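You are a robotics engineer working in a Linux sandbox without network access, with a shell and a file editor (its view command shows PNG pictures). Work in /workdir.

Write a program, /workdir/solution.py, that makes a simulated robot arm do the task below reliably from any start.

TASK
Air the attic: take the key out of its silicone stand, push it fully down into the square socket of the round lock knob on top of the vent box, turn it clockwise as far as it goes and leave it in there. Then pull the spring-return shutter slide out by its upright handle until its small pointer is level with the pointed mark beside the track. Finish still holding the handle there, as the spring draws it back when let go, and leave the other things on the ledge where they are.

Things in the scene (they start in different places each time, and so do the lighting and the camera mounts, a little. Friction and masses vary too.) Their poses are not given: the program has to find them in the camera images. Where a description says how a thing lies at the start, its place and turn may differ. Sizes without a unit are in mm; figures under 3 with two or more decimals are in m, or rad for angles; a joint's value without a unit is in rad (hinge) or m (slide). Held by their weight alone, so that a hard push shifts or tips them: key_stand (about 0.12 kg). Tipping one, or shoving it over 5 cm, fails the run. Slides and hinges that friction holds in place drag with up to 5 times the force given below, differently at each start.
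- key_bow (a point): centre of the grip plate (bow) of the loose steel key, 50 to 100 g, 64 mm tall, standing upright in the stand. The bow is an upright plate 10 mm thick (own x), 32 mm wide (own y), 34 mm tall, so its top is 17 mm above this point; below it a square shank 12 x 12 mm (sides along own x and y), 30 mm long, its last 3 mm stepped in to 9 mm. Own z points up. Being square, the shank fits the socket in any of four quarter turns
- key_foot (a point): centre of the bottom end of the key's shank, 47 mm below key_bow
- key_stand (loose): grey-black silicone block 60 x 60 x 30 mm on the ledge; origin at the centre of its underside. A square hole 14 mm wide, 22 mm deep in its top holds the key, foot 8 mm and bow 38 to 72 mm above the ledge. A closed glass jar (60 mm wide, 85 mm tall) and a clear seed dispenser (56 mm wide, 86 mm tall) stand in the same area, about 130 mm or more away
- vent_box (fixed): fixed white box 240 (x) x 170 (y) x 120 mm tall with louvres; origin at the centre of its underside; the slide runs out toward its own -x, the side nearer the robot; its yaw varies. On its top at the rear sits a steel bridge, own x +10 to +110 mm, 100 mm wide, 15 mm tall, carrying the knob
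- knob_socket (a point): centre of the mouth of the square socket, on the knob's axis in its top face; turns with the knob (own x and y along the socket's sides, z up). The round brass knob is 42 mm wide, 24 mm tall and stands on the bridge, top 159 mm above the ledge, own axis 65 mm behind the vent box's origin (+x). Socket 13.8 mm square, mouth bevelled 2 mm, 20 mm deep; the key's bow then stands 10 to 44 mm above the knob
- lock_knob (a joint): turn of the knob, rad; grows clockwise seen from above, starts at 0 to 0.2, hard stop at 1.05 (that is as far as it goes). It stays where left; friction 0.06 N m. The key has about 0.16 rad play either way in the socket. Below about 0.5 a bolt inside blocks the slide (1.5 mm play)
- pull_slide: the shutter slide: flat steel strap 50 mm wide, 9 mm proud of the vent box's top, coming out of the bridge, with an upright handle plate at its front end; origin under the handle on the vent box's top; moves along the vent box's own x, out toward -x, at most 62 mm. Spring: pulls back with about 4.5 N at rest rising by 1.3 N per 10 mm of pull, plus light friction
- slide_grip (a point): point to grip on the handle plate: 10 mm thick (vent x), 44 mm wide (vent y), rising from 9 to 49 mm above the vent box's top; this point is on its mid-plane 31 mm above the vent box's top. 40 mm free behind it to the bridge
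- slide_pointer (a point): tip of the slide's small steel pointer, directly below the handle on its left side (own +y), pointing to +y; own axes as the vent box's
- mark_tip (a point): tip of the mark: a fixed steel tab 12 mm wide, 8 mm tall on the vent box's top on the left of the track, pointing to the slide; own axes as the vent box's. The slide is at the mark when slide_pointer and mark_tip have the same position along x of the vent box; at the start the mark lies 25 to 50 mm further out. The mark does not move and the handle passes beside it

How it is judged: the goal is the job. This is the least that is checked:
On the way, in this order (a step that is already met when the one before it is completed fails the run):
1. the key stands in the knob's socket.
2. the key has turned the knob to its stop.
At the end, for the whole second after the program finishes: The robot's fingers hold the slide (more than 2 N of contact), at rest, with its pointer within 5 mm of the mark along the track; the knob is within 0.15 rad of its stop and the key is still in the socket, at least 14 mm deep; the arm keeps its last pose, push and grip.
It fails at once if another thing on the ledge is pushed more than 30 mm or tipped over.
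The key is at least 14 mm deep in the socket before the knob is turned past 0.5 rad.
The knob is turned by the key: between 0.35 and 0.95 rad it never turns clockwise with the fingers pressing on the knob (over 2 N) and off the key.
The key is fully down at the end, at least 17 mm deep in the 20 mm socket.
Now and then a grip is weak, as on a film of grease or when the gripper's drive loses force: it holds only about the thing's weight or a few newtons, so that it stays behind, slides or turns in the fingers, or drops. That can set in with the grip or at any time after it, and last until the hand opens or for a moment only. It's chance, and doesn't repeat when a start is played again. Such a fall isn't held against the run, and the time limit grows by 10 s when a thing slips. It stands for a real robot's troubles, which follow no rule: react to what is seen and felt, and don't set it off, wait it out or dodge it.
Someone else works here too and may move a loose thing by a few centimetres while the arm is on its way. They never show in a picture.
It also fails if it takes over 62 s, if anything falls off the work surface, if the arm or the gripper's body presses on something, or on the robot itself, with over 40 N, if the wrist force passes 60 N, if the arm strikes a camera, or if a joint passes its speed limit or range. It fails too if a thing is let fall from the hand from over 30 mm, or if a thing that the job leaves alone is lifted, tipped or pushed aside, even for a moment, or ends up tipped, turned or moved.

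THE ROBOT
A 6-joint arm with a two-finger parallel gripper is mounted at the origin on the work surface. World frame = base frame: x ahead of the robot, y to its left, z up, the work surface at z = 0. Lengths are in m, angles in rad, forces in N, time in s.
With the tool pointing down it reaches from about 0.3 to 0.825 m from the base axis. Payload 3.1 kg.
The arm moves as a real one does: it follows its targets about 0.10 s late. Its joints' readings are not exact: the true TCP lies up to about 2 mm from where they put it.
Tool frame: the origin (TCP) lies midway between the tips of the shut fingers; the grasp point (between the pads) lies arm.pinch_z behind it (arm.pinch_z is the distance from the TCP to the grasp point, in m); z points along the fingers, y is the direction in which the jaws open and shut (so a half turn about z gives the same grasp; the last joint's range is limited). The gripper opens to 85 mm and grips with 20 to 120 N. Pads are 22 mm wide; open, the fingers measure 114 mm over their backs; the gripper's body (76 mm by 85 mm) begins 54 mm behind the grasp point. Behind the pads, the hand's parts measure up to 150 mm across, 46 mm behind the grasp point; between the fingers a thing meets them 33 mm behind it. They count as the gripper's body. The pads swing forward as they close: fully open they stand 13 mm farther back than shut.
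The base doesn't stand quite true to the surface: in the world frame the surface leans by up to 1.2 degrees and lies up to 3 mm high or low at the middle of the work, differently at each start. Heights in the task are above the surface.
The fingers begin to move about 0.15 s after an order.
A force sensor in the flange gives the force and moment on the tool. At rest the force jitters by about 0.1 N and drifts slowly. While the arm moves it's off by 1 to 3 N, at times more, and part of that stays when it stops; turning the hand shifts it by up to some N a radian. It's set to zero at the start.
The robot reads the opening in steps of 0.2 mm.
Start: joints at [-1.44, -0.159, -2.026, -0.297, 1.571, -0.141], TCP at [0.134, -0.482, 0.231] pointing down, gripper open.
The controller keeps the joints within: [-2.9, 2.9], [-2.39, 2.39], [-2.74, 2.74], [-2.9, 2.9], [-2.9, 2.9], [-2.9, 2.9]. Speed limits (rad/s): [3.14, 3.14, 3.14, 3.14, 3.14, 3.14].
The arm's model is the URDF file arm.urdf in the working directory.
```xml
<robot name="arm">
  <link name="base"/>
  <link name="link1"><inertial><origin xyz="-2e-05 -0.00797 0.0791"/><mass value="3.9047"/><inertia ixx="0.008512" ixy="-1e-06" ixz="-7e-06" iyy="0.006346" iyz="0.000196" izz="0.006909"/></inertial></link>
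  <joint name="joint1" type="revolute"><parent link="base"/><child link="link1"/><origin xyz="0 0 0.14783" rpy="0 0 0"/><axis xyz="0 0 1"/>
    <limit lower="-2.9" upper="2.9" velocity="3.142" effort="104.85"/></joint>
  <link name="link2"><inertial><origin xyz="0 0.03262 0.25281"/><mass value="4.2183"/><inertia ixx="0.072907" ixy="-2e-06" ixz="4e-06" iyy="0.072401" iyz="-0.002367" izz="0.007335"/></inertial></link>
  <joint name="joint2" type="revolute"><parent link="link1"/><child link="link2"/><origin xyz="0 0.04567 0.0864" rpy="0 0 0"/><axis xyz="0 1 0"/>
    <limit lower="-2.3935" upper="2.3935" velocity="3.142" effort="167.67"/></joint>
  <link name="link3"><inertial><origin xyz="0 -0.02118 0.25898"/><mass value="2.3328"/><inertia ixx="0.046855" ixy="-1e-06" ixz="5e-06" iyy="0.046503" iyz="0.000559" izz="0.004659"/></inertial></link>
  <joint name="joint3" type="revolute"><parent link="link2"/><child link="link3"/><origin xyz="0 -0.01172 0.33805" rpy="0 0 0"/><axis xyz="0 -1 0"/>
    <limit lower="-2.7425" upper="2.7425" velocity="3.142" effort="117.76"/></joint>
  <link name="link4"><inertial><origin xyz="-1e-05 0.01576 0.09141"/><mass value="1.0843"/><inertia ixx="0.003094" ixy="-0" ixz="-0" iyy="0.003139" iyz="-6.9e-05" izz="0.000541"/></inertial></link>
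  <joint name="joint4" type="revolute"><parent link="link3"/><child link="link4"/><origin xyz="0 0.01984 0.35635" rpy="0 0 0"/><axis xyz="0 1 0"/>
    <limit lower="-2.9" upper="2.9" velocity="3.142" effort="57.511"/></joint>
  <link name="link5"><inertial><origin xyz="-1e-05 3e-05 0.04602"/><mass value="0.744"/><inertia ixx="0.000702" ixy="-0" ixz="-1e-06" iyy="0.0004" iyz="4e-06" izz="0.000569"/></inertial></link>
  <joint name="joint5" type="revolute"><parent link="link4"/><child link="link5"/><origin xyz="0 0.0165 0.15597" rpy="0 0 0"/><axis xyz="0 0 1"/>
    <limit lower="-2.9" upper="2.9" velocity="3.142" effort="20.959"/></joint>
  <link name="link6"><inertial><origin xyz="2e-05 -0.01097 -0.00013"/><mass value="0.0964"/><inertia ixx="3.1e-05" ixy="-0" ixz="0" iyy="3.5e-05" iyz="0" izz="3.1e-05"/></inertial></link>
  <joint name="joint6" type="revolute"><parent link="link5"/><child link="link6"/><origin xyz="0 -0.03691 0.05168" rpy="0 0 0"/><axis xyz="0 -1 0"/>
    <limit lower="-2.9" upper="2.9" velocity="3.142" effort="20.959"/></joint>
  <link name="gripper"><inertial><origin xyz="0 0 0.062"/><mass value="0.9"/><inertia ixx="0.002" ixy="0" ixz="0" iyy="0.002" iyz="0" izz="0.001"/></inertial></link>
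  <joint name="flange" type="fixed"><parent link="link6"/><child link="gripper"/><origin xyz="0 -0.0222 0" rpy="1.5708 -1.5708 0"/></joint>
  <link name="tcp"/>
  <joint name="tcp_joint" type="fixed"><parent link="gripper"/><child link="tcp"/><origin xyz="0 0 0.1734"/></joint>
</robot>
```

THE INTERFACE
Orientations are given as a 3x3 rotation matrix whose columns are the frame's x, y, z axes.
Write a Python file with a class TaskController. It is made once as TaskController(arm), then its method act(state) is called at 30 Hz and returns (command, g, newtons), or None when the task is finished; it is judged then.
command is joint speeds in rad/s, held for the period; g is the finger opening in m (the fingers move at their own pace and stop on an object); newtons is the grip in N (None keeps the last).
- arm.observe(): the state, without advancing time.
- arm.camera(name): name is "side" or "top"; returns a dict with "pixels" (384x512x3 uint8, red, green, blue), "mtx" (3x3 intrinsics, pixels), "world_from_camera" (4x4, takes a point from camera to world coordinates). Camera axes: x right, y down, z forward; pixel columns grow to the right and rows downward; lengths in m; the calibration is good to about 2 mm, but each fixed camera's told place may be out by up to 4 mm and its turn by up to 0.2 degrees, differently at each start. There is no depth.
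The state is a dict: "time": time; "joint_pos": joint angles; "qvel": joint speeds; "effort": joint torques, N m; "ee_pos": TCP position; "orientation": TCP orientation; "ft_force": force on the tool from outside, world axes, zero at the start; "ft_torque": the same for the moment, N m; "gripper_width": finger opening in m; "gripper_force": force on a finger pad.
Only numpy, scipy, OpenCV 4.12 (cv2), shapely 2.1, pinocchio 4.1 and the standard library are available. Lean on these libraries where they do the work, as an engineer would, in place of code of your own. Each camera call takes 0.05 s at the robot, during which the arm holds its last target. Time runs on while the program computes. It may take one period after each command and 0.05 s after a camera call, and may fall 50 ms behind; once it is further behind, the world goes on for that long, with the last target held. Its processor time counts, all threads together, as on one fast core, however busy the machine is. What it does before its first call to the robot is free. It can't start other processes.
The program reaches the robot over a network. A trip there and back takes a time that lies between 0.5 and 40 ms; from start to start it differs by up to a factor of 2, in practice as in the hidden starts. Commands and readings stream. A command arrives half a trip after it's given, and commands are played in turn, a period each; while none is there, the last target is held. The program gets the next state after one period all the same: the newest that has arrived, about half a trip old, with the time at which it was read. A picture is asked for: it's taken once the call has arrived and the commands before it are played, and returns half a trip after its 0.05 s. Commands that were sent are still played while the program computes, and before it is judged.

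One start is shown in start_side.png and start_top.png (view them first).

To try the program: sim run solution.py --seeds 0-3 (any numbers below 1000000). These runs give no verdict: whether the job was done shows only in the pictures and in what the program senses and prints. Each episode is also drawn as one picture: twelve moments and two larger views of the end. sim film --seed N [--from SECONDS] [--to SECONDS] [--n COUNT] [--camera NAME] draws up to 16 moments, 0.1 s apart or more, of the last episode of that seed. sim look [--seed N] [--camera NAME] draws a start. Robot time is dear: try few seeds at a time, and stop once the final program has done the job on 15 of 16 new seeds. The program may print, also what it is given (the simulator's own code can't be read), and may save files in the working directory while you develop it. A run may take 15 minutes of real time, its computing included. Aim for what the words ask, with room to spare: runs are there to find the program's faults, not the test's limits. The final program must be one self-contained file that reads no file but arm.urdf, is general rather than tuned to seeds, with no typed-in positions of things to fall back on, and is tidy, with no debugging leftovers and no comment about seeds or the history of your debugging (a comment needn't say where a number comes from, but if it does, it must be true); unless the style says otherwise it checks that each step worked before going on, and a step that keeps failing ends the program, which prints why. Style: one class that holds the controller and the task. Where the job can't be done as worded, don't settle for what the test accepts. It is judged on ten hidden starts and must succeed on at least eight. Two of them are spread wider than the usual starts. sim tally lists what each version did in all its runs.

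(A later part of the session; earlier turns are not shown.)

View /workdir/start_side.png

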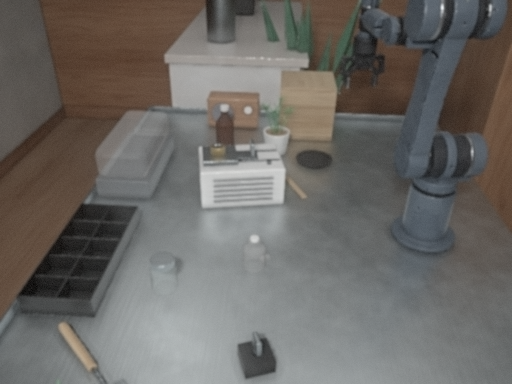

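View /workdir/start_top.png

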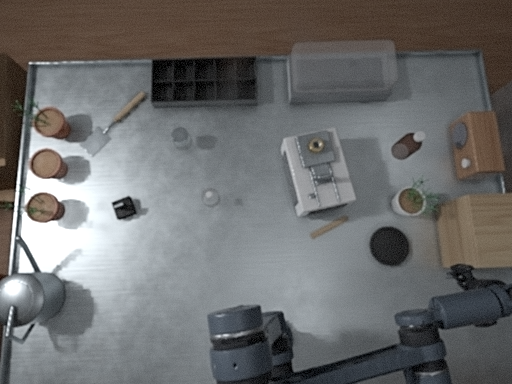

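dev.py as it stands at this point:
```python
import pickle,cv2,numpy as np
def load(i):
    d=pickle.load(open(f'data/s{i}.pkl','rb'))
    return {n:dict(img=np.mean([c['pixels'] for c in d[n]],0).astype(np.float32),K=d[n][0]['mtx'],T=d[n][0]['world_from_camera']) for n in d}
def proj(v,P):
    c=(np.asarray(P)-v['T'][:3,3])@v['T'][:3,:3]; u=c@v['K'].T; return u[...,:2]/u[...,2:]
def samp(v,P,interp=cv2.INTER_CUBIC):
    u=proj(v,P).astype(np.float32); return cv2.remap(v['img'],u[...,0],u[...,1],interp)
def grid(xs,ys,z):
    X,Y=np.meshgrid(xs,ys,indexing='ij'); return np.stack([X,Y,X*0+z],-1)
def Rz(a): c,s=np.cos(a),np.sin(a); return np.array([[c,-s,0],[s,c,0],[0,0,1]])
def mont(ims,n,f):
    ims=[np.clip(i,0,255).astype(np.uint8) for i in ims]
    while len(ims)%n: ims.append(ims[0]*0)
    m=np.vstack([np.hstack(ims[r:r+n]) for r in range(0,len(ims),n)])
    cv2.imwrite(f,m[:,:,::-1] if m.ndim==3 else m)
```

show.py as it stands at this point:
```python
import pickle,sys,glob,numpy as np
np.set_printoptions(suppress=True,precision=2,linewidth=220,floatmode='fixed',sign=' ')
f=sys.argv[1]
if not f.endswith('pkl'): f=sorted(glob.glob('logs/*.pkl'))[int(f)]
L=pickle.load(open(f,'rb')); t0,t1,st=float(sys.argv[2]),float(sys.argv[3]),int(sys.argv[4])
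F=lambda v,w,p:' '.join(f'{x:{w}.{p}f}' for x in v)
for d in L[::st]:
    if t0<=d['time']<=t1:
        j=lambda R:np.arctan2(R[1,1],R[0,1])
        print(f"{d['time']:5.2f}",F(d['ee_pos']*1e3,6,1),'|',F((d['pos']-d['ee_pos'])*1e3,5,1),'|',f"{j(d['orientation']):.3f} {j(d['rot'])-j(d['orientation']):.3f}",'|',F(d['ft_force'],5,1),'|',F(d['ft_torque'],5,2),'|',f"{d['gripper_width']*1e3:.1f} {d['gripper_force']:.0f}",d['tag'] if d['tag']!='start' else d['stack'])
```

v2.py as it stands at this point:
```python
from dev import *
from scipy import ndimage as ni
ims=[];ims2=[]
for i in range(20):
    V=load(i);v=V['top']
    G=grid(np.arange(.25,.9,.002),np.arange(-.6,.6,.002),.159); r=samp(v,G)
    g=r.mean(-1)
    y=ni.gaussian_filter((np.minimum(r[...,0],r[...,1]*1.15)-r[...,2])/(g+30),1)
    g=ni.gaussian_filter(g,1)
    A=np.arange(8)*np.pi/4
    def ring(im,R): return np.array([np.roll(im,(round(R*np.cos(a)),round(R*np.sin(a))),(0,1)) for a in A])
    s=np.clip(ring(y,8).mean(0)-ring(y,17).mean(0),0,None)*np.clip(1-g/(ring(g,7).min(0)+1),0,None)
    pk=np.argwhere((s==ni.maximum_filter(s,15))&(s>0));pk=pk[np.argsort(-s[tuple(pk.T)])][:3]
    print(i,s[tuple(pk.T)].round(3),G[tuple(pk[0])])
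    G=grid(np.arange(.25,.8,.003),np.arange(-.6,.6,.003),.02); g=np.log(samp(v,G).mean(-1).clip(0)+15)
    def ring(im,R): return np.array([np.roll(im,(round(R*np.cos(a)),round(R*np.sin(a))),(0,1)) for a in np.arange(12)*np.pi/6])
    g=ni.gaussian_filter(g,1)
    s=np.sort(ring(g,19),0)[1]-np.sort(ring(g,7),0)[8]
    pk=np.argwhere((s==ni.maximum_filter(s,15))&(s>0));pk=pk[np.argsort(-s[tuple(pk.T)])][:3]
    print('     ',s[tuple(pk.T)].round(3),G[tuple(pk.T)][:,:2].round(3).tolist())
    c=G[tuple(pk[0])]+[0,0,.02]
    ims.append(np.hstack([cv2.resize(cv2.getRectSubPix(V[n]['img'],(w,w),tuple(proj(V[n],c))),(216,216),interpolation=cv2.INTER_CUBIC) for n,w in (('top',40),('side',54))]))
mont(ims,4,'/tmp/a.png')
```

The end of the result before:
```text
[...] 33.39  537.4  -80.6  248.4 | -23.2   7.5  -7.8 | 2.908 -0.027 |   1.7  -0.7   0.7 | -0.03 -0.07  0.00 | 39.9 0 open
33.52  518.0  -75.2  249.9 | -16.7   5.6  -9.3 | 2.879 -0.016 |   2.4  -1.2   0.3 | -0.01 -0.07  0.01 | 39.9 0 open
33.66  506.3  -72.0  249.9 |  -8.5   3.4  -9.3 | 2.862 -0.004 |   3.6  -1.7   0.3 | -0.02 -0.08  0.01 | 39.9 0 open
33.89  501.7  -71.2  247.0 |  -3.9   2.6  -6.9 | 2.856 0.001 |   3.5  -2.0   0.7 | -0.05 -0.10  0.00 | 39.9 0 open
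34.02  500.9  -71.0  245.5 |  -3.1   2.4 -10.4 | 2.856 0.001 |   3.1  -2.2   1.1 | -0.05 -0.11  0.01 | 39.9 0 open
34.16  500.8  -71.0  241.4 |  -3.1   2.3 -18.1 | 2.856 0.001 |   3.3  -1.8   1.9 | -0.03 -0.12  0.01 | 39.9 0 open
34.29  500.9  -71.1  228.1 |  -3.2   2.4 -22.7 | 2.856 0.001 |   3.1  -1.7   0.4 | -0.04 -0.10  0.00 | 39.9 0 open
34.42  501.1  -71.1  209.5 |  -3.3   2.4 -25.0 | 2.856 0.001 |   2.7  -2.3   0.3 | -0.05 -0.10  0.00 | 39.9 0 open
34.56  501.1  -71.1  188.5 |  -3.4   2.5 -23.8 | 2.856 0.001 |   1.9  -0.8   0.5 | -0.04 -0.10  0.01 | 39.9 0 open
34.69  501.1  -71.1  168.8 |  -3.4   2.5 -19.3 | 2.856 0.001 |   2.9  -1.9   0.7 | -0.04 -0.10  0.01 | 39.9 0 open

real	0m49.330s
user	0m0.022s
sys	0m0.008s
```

View /workdir/pics/film_21_0.png

```bash
cd /workdir; sim film --seed 0 --from 9 --to 26 --n 12 --camera side; python show.py -1 9.3 9.75 1;  python show.py -1 24.6 24.95 1; python show.py -1 7.5 7.9 1
```

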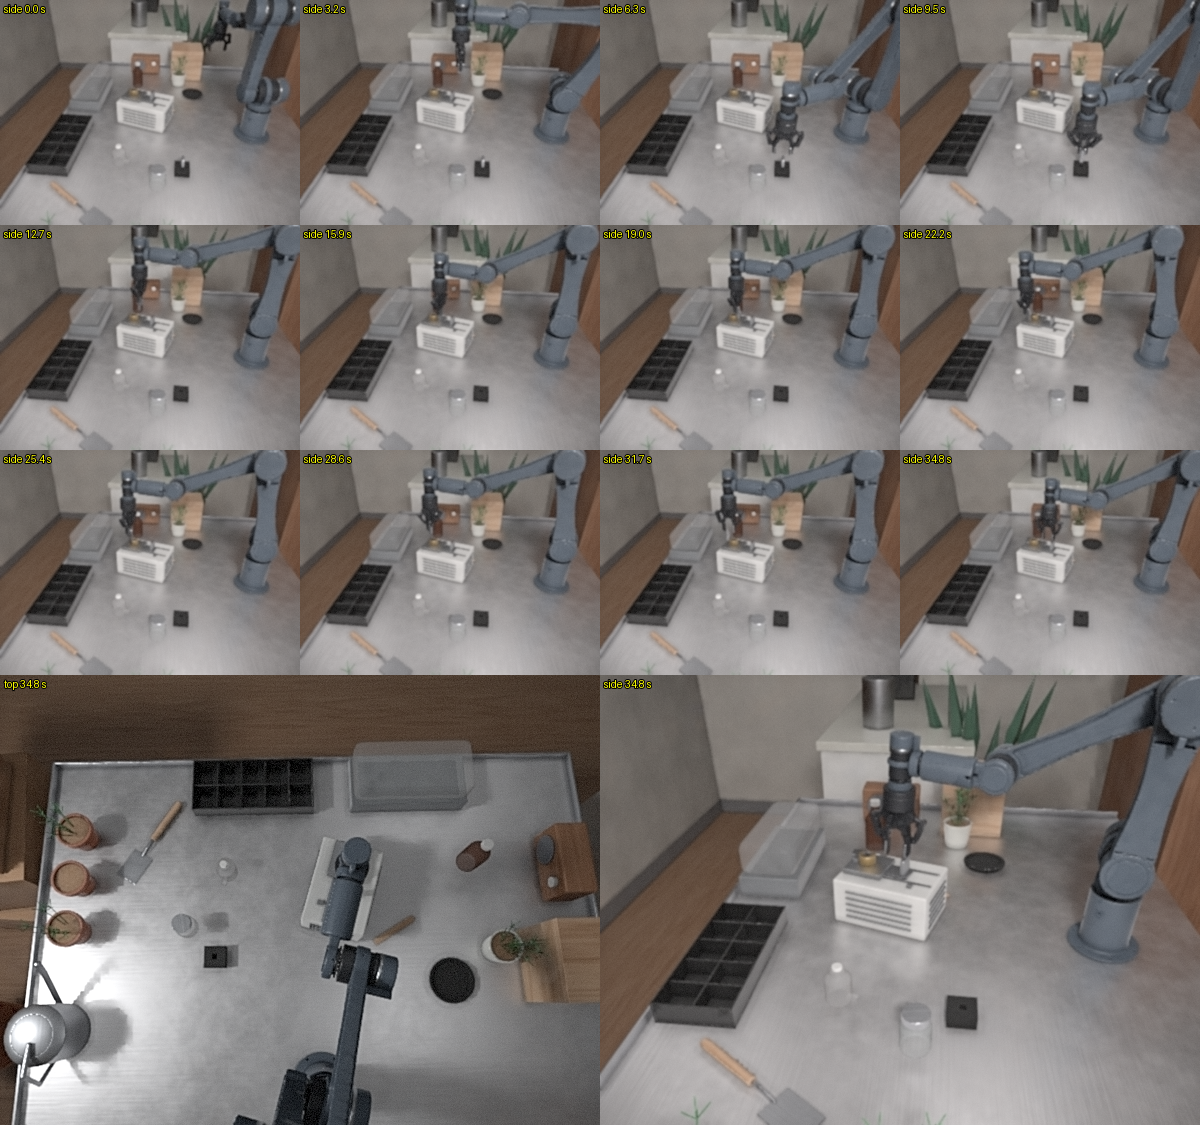

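```text
picture: /workdir/pics/part_0_0.png
 9.32  341.8  288.4   91.8 |  -3.7  -0.5  -0.5 | -0.012 0.002 |  -4.3 -12.5  -0.8 | -0.43  0.15  0.12 | 8.9 62 lift
 9.36  342.1  288.6   93.1 |  -3.9  -0.6  -1.6 | -0.012 0.002 |  -4.1 -12.2  -1.1 | -0.42  0.14  0.12 | 8.9 62 lift
 9.39  342.3  288.7   94.0 |  -4.1  -0.7  -2.5 | -0.012 0.002 |  -4.9 -12.5  -1.0 | -0.43  0.16  0.12 | 8.9 62 lift
 9.43  342.4  288.8   94.6 |  -4.3  -0.8  -3.1 | -0.012 0.002 |  -4.7 -12.8  -1.0 | -0.44  0.17  0.12 | 8.9 62 lift
 9.46  342.5  288.8   95.0 |  -4.4  -0.9  -3.1 | -0.012 0.002 |  -4.7 -12.9  -1.2 | -0.43  0.17  0.12 | 8.9 62 lift
 9.49  342.6  288.9   95.2 |  -4.4  -0.9  -2.5 | -0.012 0.002 |  -4.7 -13.1  -1.6 | -0.43  0.16  0.12 | 8.9 62 lift
 9.53  342.6  288.9   95.4 |  -4.4  -0.9  -1.1 | -0.012 0.002 |  -4.4 -12.9  -1.8 | -0.43  0.15  0.12 | 9.6 23 lift
 9.56  342.5  288.8   95.6 |  -4.4  -0.9   0.9 | -0.012 0.002 |  -4.3 -12.7  -1.7 | -0.44  0.17  0.12 | 9.7 16 lift
 9.59  342.4  288.8   96.2 |  -4.3  -0.8   3.5 | -0.012 0.002 |  -4.3 -13.1  -1.6 | -0.44  0.17  0.13 | 9.7 15 lift
 9.62  342.4  288.7   97.3 |  -4.2  -0.8   6.4 | -0.012 0.002 |  -3.8 -12.8  -1.5 | -0.43  0.17  0.12 | 9.7 14 lift
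 9.66  342.3  288.7   99.2 |  -4.2  -0.7   9.4 | -0.012 0.002 |  -4.3 -13.9  -1.8 | -0.45  0.17  0.13 | 9.7 14 lift
 9.69  342.3  288.7  101.9 |  -4.2  -0.7  12.5 | -0.012 0.002 |  -4.1 -13.1  -2.2 | -0.44  0.16  0.13 | 9.7 14 lift
 9.72  342.3  288.7  105.4 |  -4.2  -0.7  15.5 | -0.012 0.002 |  -4.7 -13.0  -2.8 | -0.44  0.15  0.12 | 9.7 14 lift
24.62  602.3  -70.8  176.0 |  -2.7   3.7   3.4 | -1.958 0.003 |  -2.9   4.0  -1.2 |  1.19 -0.36 -0.03 | 9.9 12 over
24.66  601.7  -70.7  176.4 |  -2.1   3.5   5.5 | -1.958 0.003 |  -4.0   5.0  -1.6 |  1.26 -0.31 -0.03 | 9.9 13 over
24.69  601.3  -70.5  177.4 |  -1.7   3.4   6.9 | -1.957 0.002 |  -4.4   5.0  -2.2 |  1.26 -0.27 -0.02 | 9.9 13 over
24.73  601.1  -70.5  179.1 |  -1.5   3.4   7.3 | -1.958 0.003 |  -5.5   4.6  -2.0 |  1.24 -0.26 -0.03 | 9.9 13 over
24.76  601.2  -70.6  181.5 |  -1.5   3.5   6.7 | -1.958 0.003 |  -5.0   3.9  -2.4 |  1.13 -0.22 -0.01 | 9.9 13 over
24.79  601.3  -70.6  184.2 |  -1.7   3.5   5.3 | -1.958 0.003 |  -4.4   4.6  -2.2 |  1.35 -0.38 -0.02 | 8.6 54 over
24.82  601.4  -70.6  186.5 |  -1.8   3.5   3.8 | -1.957 0.002 |  -4.1   3.8  -2.9 |  1.08 -0.22 -0.01 | 8.6 65 over
24.86  601.5  -70.7  188.5 |  -1.9   3.6   2.1 | -1.958 0.003 |  -3.4   4.0  -2.1 |  1.19 -0.27 -0.02 | 8.6 65 over
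24.89  601.6  -70.8  190.2 |  -1.9   3.6   0.5 | -1.958 0.003 |  -4.2   3.8  -2.3 |  1.11 -0.24 -0.02 | 8.6 64 over
24.93  601.6  -70.8  191.4 |  -2.0   3.6  -0.7 | -1.958 0.003 |  -4.6   3.5  -1.8 |  1.02 -0.20 -0.01 | 8.6 65 over
 7.53  343.4  289.8   50.0 |  -5.2  -1.8  -4.5 | -0.011 0.001 |  -4.6 -12.7  -0.1 | -0.43  0.17  0.12 | 29.2 0 close
 7.56  343.4  289.8   50.0 |  -5.2  -1.8  -4.5 | -0.011 0.001 |  -4.5 -12.8  -0.1 | -0.43  0.18  0.12 | 24.3 0 close
 7.59  343.4  289.8   50.0 |  -5.2  -1.8  -4.5 | -0.011 0.001 |  -4.4 -13.1  -0.2 | -0.47  0.15  0.12 | 19.1 0 close
 7.62  343.2  290.2   50.1 |  -5.0  -2.2  -4.6 | -0.011 0.001 | -10.0 -13.7   5.6 | -0.60  1.24  0.12 | 14.2 3 close
 7.66  343.2  290.1   50.0 |  -5.1  -2.1  -4.5 | -0.011 0.001 |  -3.6 -10.2   2.9 | -0.07 -0.62  0.13 | 9.4 25 close
 7.69  343.9  289.6   50.3 |  -5.7  -1.6  -4.8 | -0.012 0.002 |  -3.7 -12.5   0.9 | -0.43  0.11  0.12 | 8.9 62 close
 7.72  343.9  289.5   50.2 |  -5.8  -1.6  -4.6 | -0.013 0.003 |  -5.3 -12.4   1.0 | -0.42  0.38  0.12 | 8.9 62 close
 7.76  343.8  289.5   50.2 |  -5.7  -1.6  -4.7 | -0.012 0.002 |  -4.3 -12.4   0.8 | -0.44  0.05  0.12 | 8.9 62 close
 7.79  343.8  289.6   50.2 |  -5.7  -1.6  -4.7 | -0.012 0.002 |  -4.2 -12.4   0.9 | -0.45  0.15  0.12 | 8.9 62 close
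 7.83  343.8  289.6   50.2 |  -5.7  -1.6  -4.7 | -0.012 0.002 |  -4.4 -12.5   0.8 | -0.49  0.17  0.12 | 8.9 62 close
 7.86  343.8  289.6   50.2 |  -5.7  -1.6  -4.7 | -0.012 0.002 |  -4.4 -12.8   0.9 | -0.44  0.16  0.12 | 8.9 62 close
 7.89  343.8  289.6   50.2 |  -5.7  -1.6  -4.7 | -0.012 0.002 |  -4.1 -12.6   1.1 | -0.47  0.13  0.12 | 8.9 62 close
```

View /workdir/pics/part_0_0.png

```bash
cd /workdir; cat > shots.py <<'E'
import sys,glob
from dev import *
f=sys.argv[1]
if not f.endswith('pkl'): f=sorted(glob.glob('logs/*.pkl'))[int(f)]
S=pickle.load(open(f+'.shots','rb'));L=pickle.load(open(f,'rb'))
ims=[]
for t,n,v in S:
    if len(sys.argv)>2 and not float(sys.argv[2])<=t<=float(sys.argv[3]):continue
    d=min(L,key=lambda d:abs(d['time']-t))
    w=dict(K=v['mtx'],T=np.block([[v['rot'],v['eye'][:,None]],[0,0,0,1]]))
    u=proj(w,d['ee_pos']-[0,0,.03])
    im=cv2.resize(cv2.getRectSubPix(v['rgb'].astype(np.float32),(130,110),tuple(u)),None,fx=3,fy=3,interpolation=cv2.INTER_CUBIC).clip(0,255).astype(np.uint8)
    cv2.putText(im,f'{t:.1f} {n}',(3,15),0,.5,(255,255,0));ims.append(im)
mont(ims,4,'/tmp/a.png')
E
python - <<'E'
import pickle,glob,numpy as np
np.set_printoptions(suppress=True,precision=2)
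L=pickle.load(open(sorted(glob.glob('/workdir/logs/*.pkl'))[-1],'rb'))
R0=L[0]['orientation']
free=[d for d in L if d['time']<7.4 or 31.8<d['time']<34.3]
A=np.vstack([d['orientation']-R0 for d in free])
for k in('ft_force','ft_torque'):
  y=np.concatenate([d[k] for d in free]); b=np.linalg.lstsq(A[:,:2],y,rcond=None)[0];print(b,(y-A[:,:2]@b).reshape(-1,3).std(0))
  for d in L[::25]:
    print(round(d['time'],1),d[k]-(d['orientation']-R0)[:,:2]@b,end='; ')
  print()
E
```

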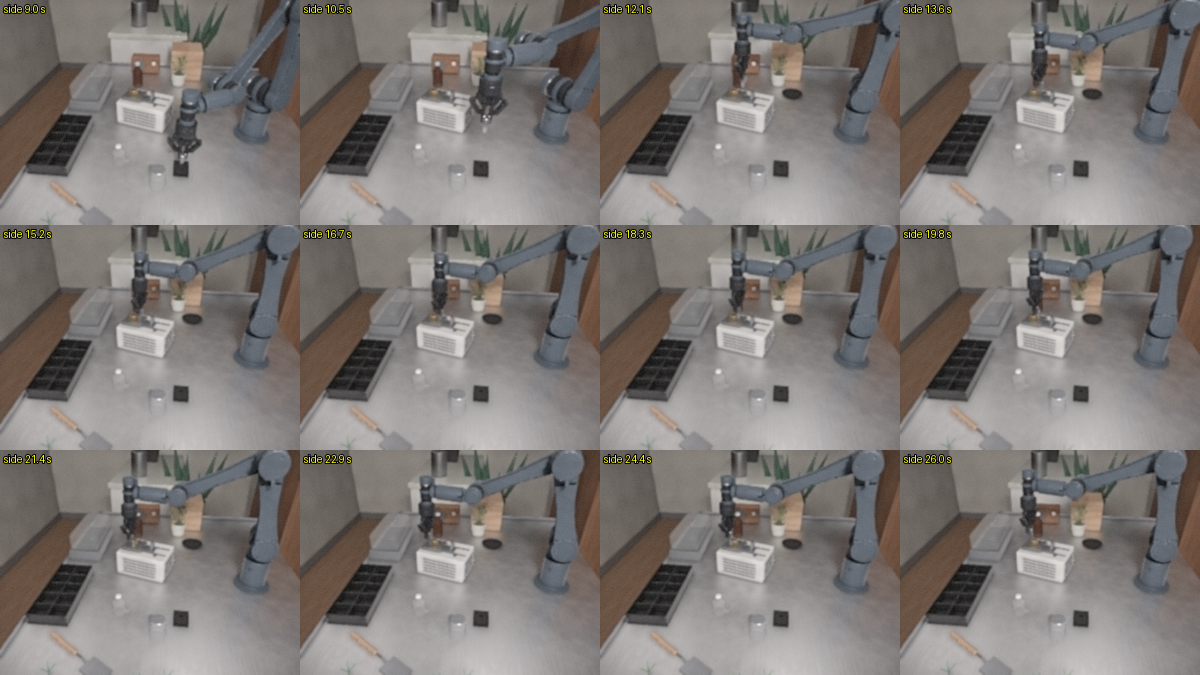

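```text
[-6.22 -3.14] [0.93 1.19 0.68]
0.0 [0. 0. 0.]; 1.5 [ 0.06 -0.02 -0.69]; 2.3 [0.45 0.39 0.49]; 3.1 [ 0.37  0.11 -0.74]; 4.0 [-0.14  0.8  -0.06]; 4.8 [-0.45 -0.08  0.4 ]; 5.6 [-0.21  0.44  0.17]; 6.6 [-1.27 -0.87 -0.22]; 7.4 [-0.27  0.33  0.33]; 8.2 [0.41 0.17 1.34]; 9.1 [-1.   -0.18 -1.02]; 9.9 [-1.42 -0.1  -1.75]; 10.7 [-0.43  0.51 -0.61]; 11.6 [-1.25 -0.18 -0.21]; 12.4 [-0.63  0.01 -0.71]; 13.2 [-0.37 -0.4  -0.65]; 14.1 [-0.42  0.72 -0.18]; 14.9 [-0.16 -0.18 -0.15]; 15.7 [ 0.59 -0.11  1.7 ]; 16.6 [-0.23  0.05  8.21]; 17.4 [ 0.05 -0.53 -0.69]; 18.2 [-0.75 -0.2  -0.74]; 19.1 [-0.63 -0.15 -0.45]; 19.9 [-0.47  0.86 -0.06]; 20.7 [-0.21 -0.11 -1.27]; 21.6 [-0.28  0.41 -1.44]; 22.4 [-0.22  0.74 -0.88]; 23.2 [-0.55  1.01 -0.6 ]; 24.1 [ 2.67  6.61 -1.38]; 24.9 [ 1.76  5.39 -2.08]; 25.7 [13.73 36.62 -1.2 ]; 26.6 [-3.45 -2.15  2.65]; 27.4 [-6.61  1.57  8.38]; 28.2 [-19.62   2.31  15.75]; 29.1 [-1.73  0.09 16.45]; 29.9 [-1.83  0.63  9.74]; 30.7 [-0.88  0.19  5.32]; 31.6 [-0.17 -0.06 -0.73]; 32.4 [-0.09  0.66 -0.59]; 33.2 [ 2.09  0.5  -0.6 ]; 34.2 [-0.1  -0.04  2.02]; 
[ 0.11 -0.2 ] [0.08 0.06 0.06]
0.0 [-0. -0.  0.]; 1.5 [ 0.04 -0.01 -0.01]; 2.3 [-0.02  0.05  0.01]; 3.1 [-0.02  0.01  0.06]; 4.0 [-0.02  0.    0.11]; 4.8 [-0.01  0.02  0.13]; 5.6 [-0.   -0.    0.12]; 6.6 [-0.    0.    0.13]; 7.4 [-0.01  0.01  0.12]; 8.2 [-0.04 -0.02  0.12]; 9.1 [-0.01  0.01  0.13]; 9.9 [-0.02  0.01  0.13]; 10.7 [0.06 0.05 0.13]; 11.6 [0.01 0.01 0.09]; 12.4 [-0.03  0.03  0.04]; 13.2 [0.   0.02 0.04]; 14.1 [0.02 0.03 0.04]; 14.9 [0.01 0.01 0.02]; 15.7 [-0.02 -0.01  0.03]; 16.6 [-0.02 -0.01  0.04]; 17.4 [-0.01  0.03  0.03]; 18.2 [0.02 0.07 0.04]; 19.1 [0.02 0.06 0.04]; 19.9 [0.05 0.09 0.03]; 20.7 [-0.01  0.    0.03]; 21.6 [ 0.   -0.    0.03]; 22.4 [0.03 0.02 0.04]; 23.2 [0.02 0.01 0.04]; 24.1 [ 1.45 -0.59 -0.04]; 24.9 [ 1.16 -0.44 -0.02]; 25.7 [ 8.47 -3.25 -0.46]; 26.6 [-0.3   0.83  0.03]; 27.4 [0.31 1.62 0.05]; 28.2 [0.63 4.63 0.2 ]; 29.1 [0.04 0.44 0.02]; 29.9 [0.12 0.39 0.02]; 30.7 [0.08 0.15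 0.01]; 31.6 [-0.01 -0.02 -0.01]; 32.4 [0.05 0.02 0.  ]; 33.2 [ 0.02 -0.02  0.  ]; 34.2 [ 0.04 -0.01  0.01];
```

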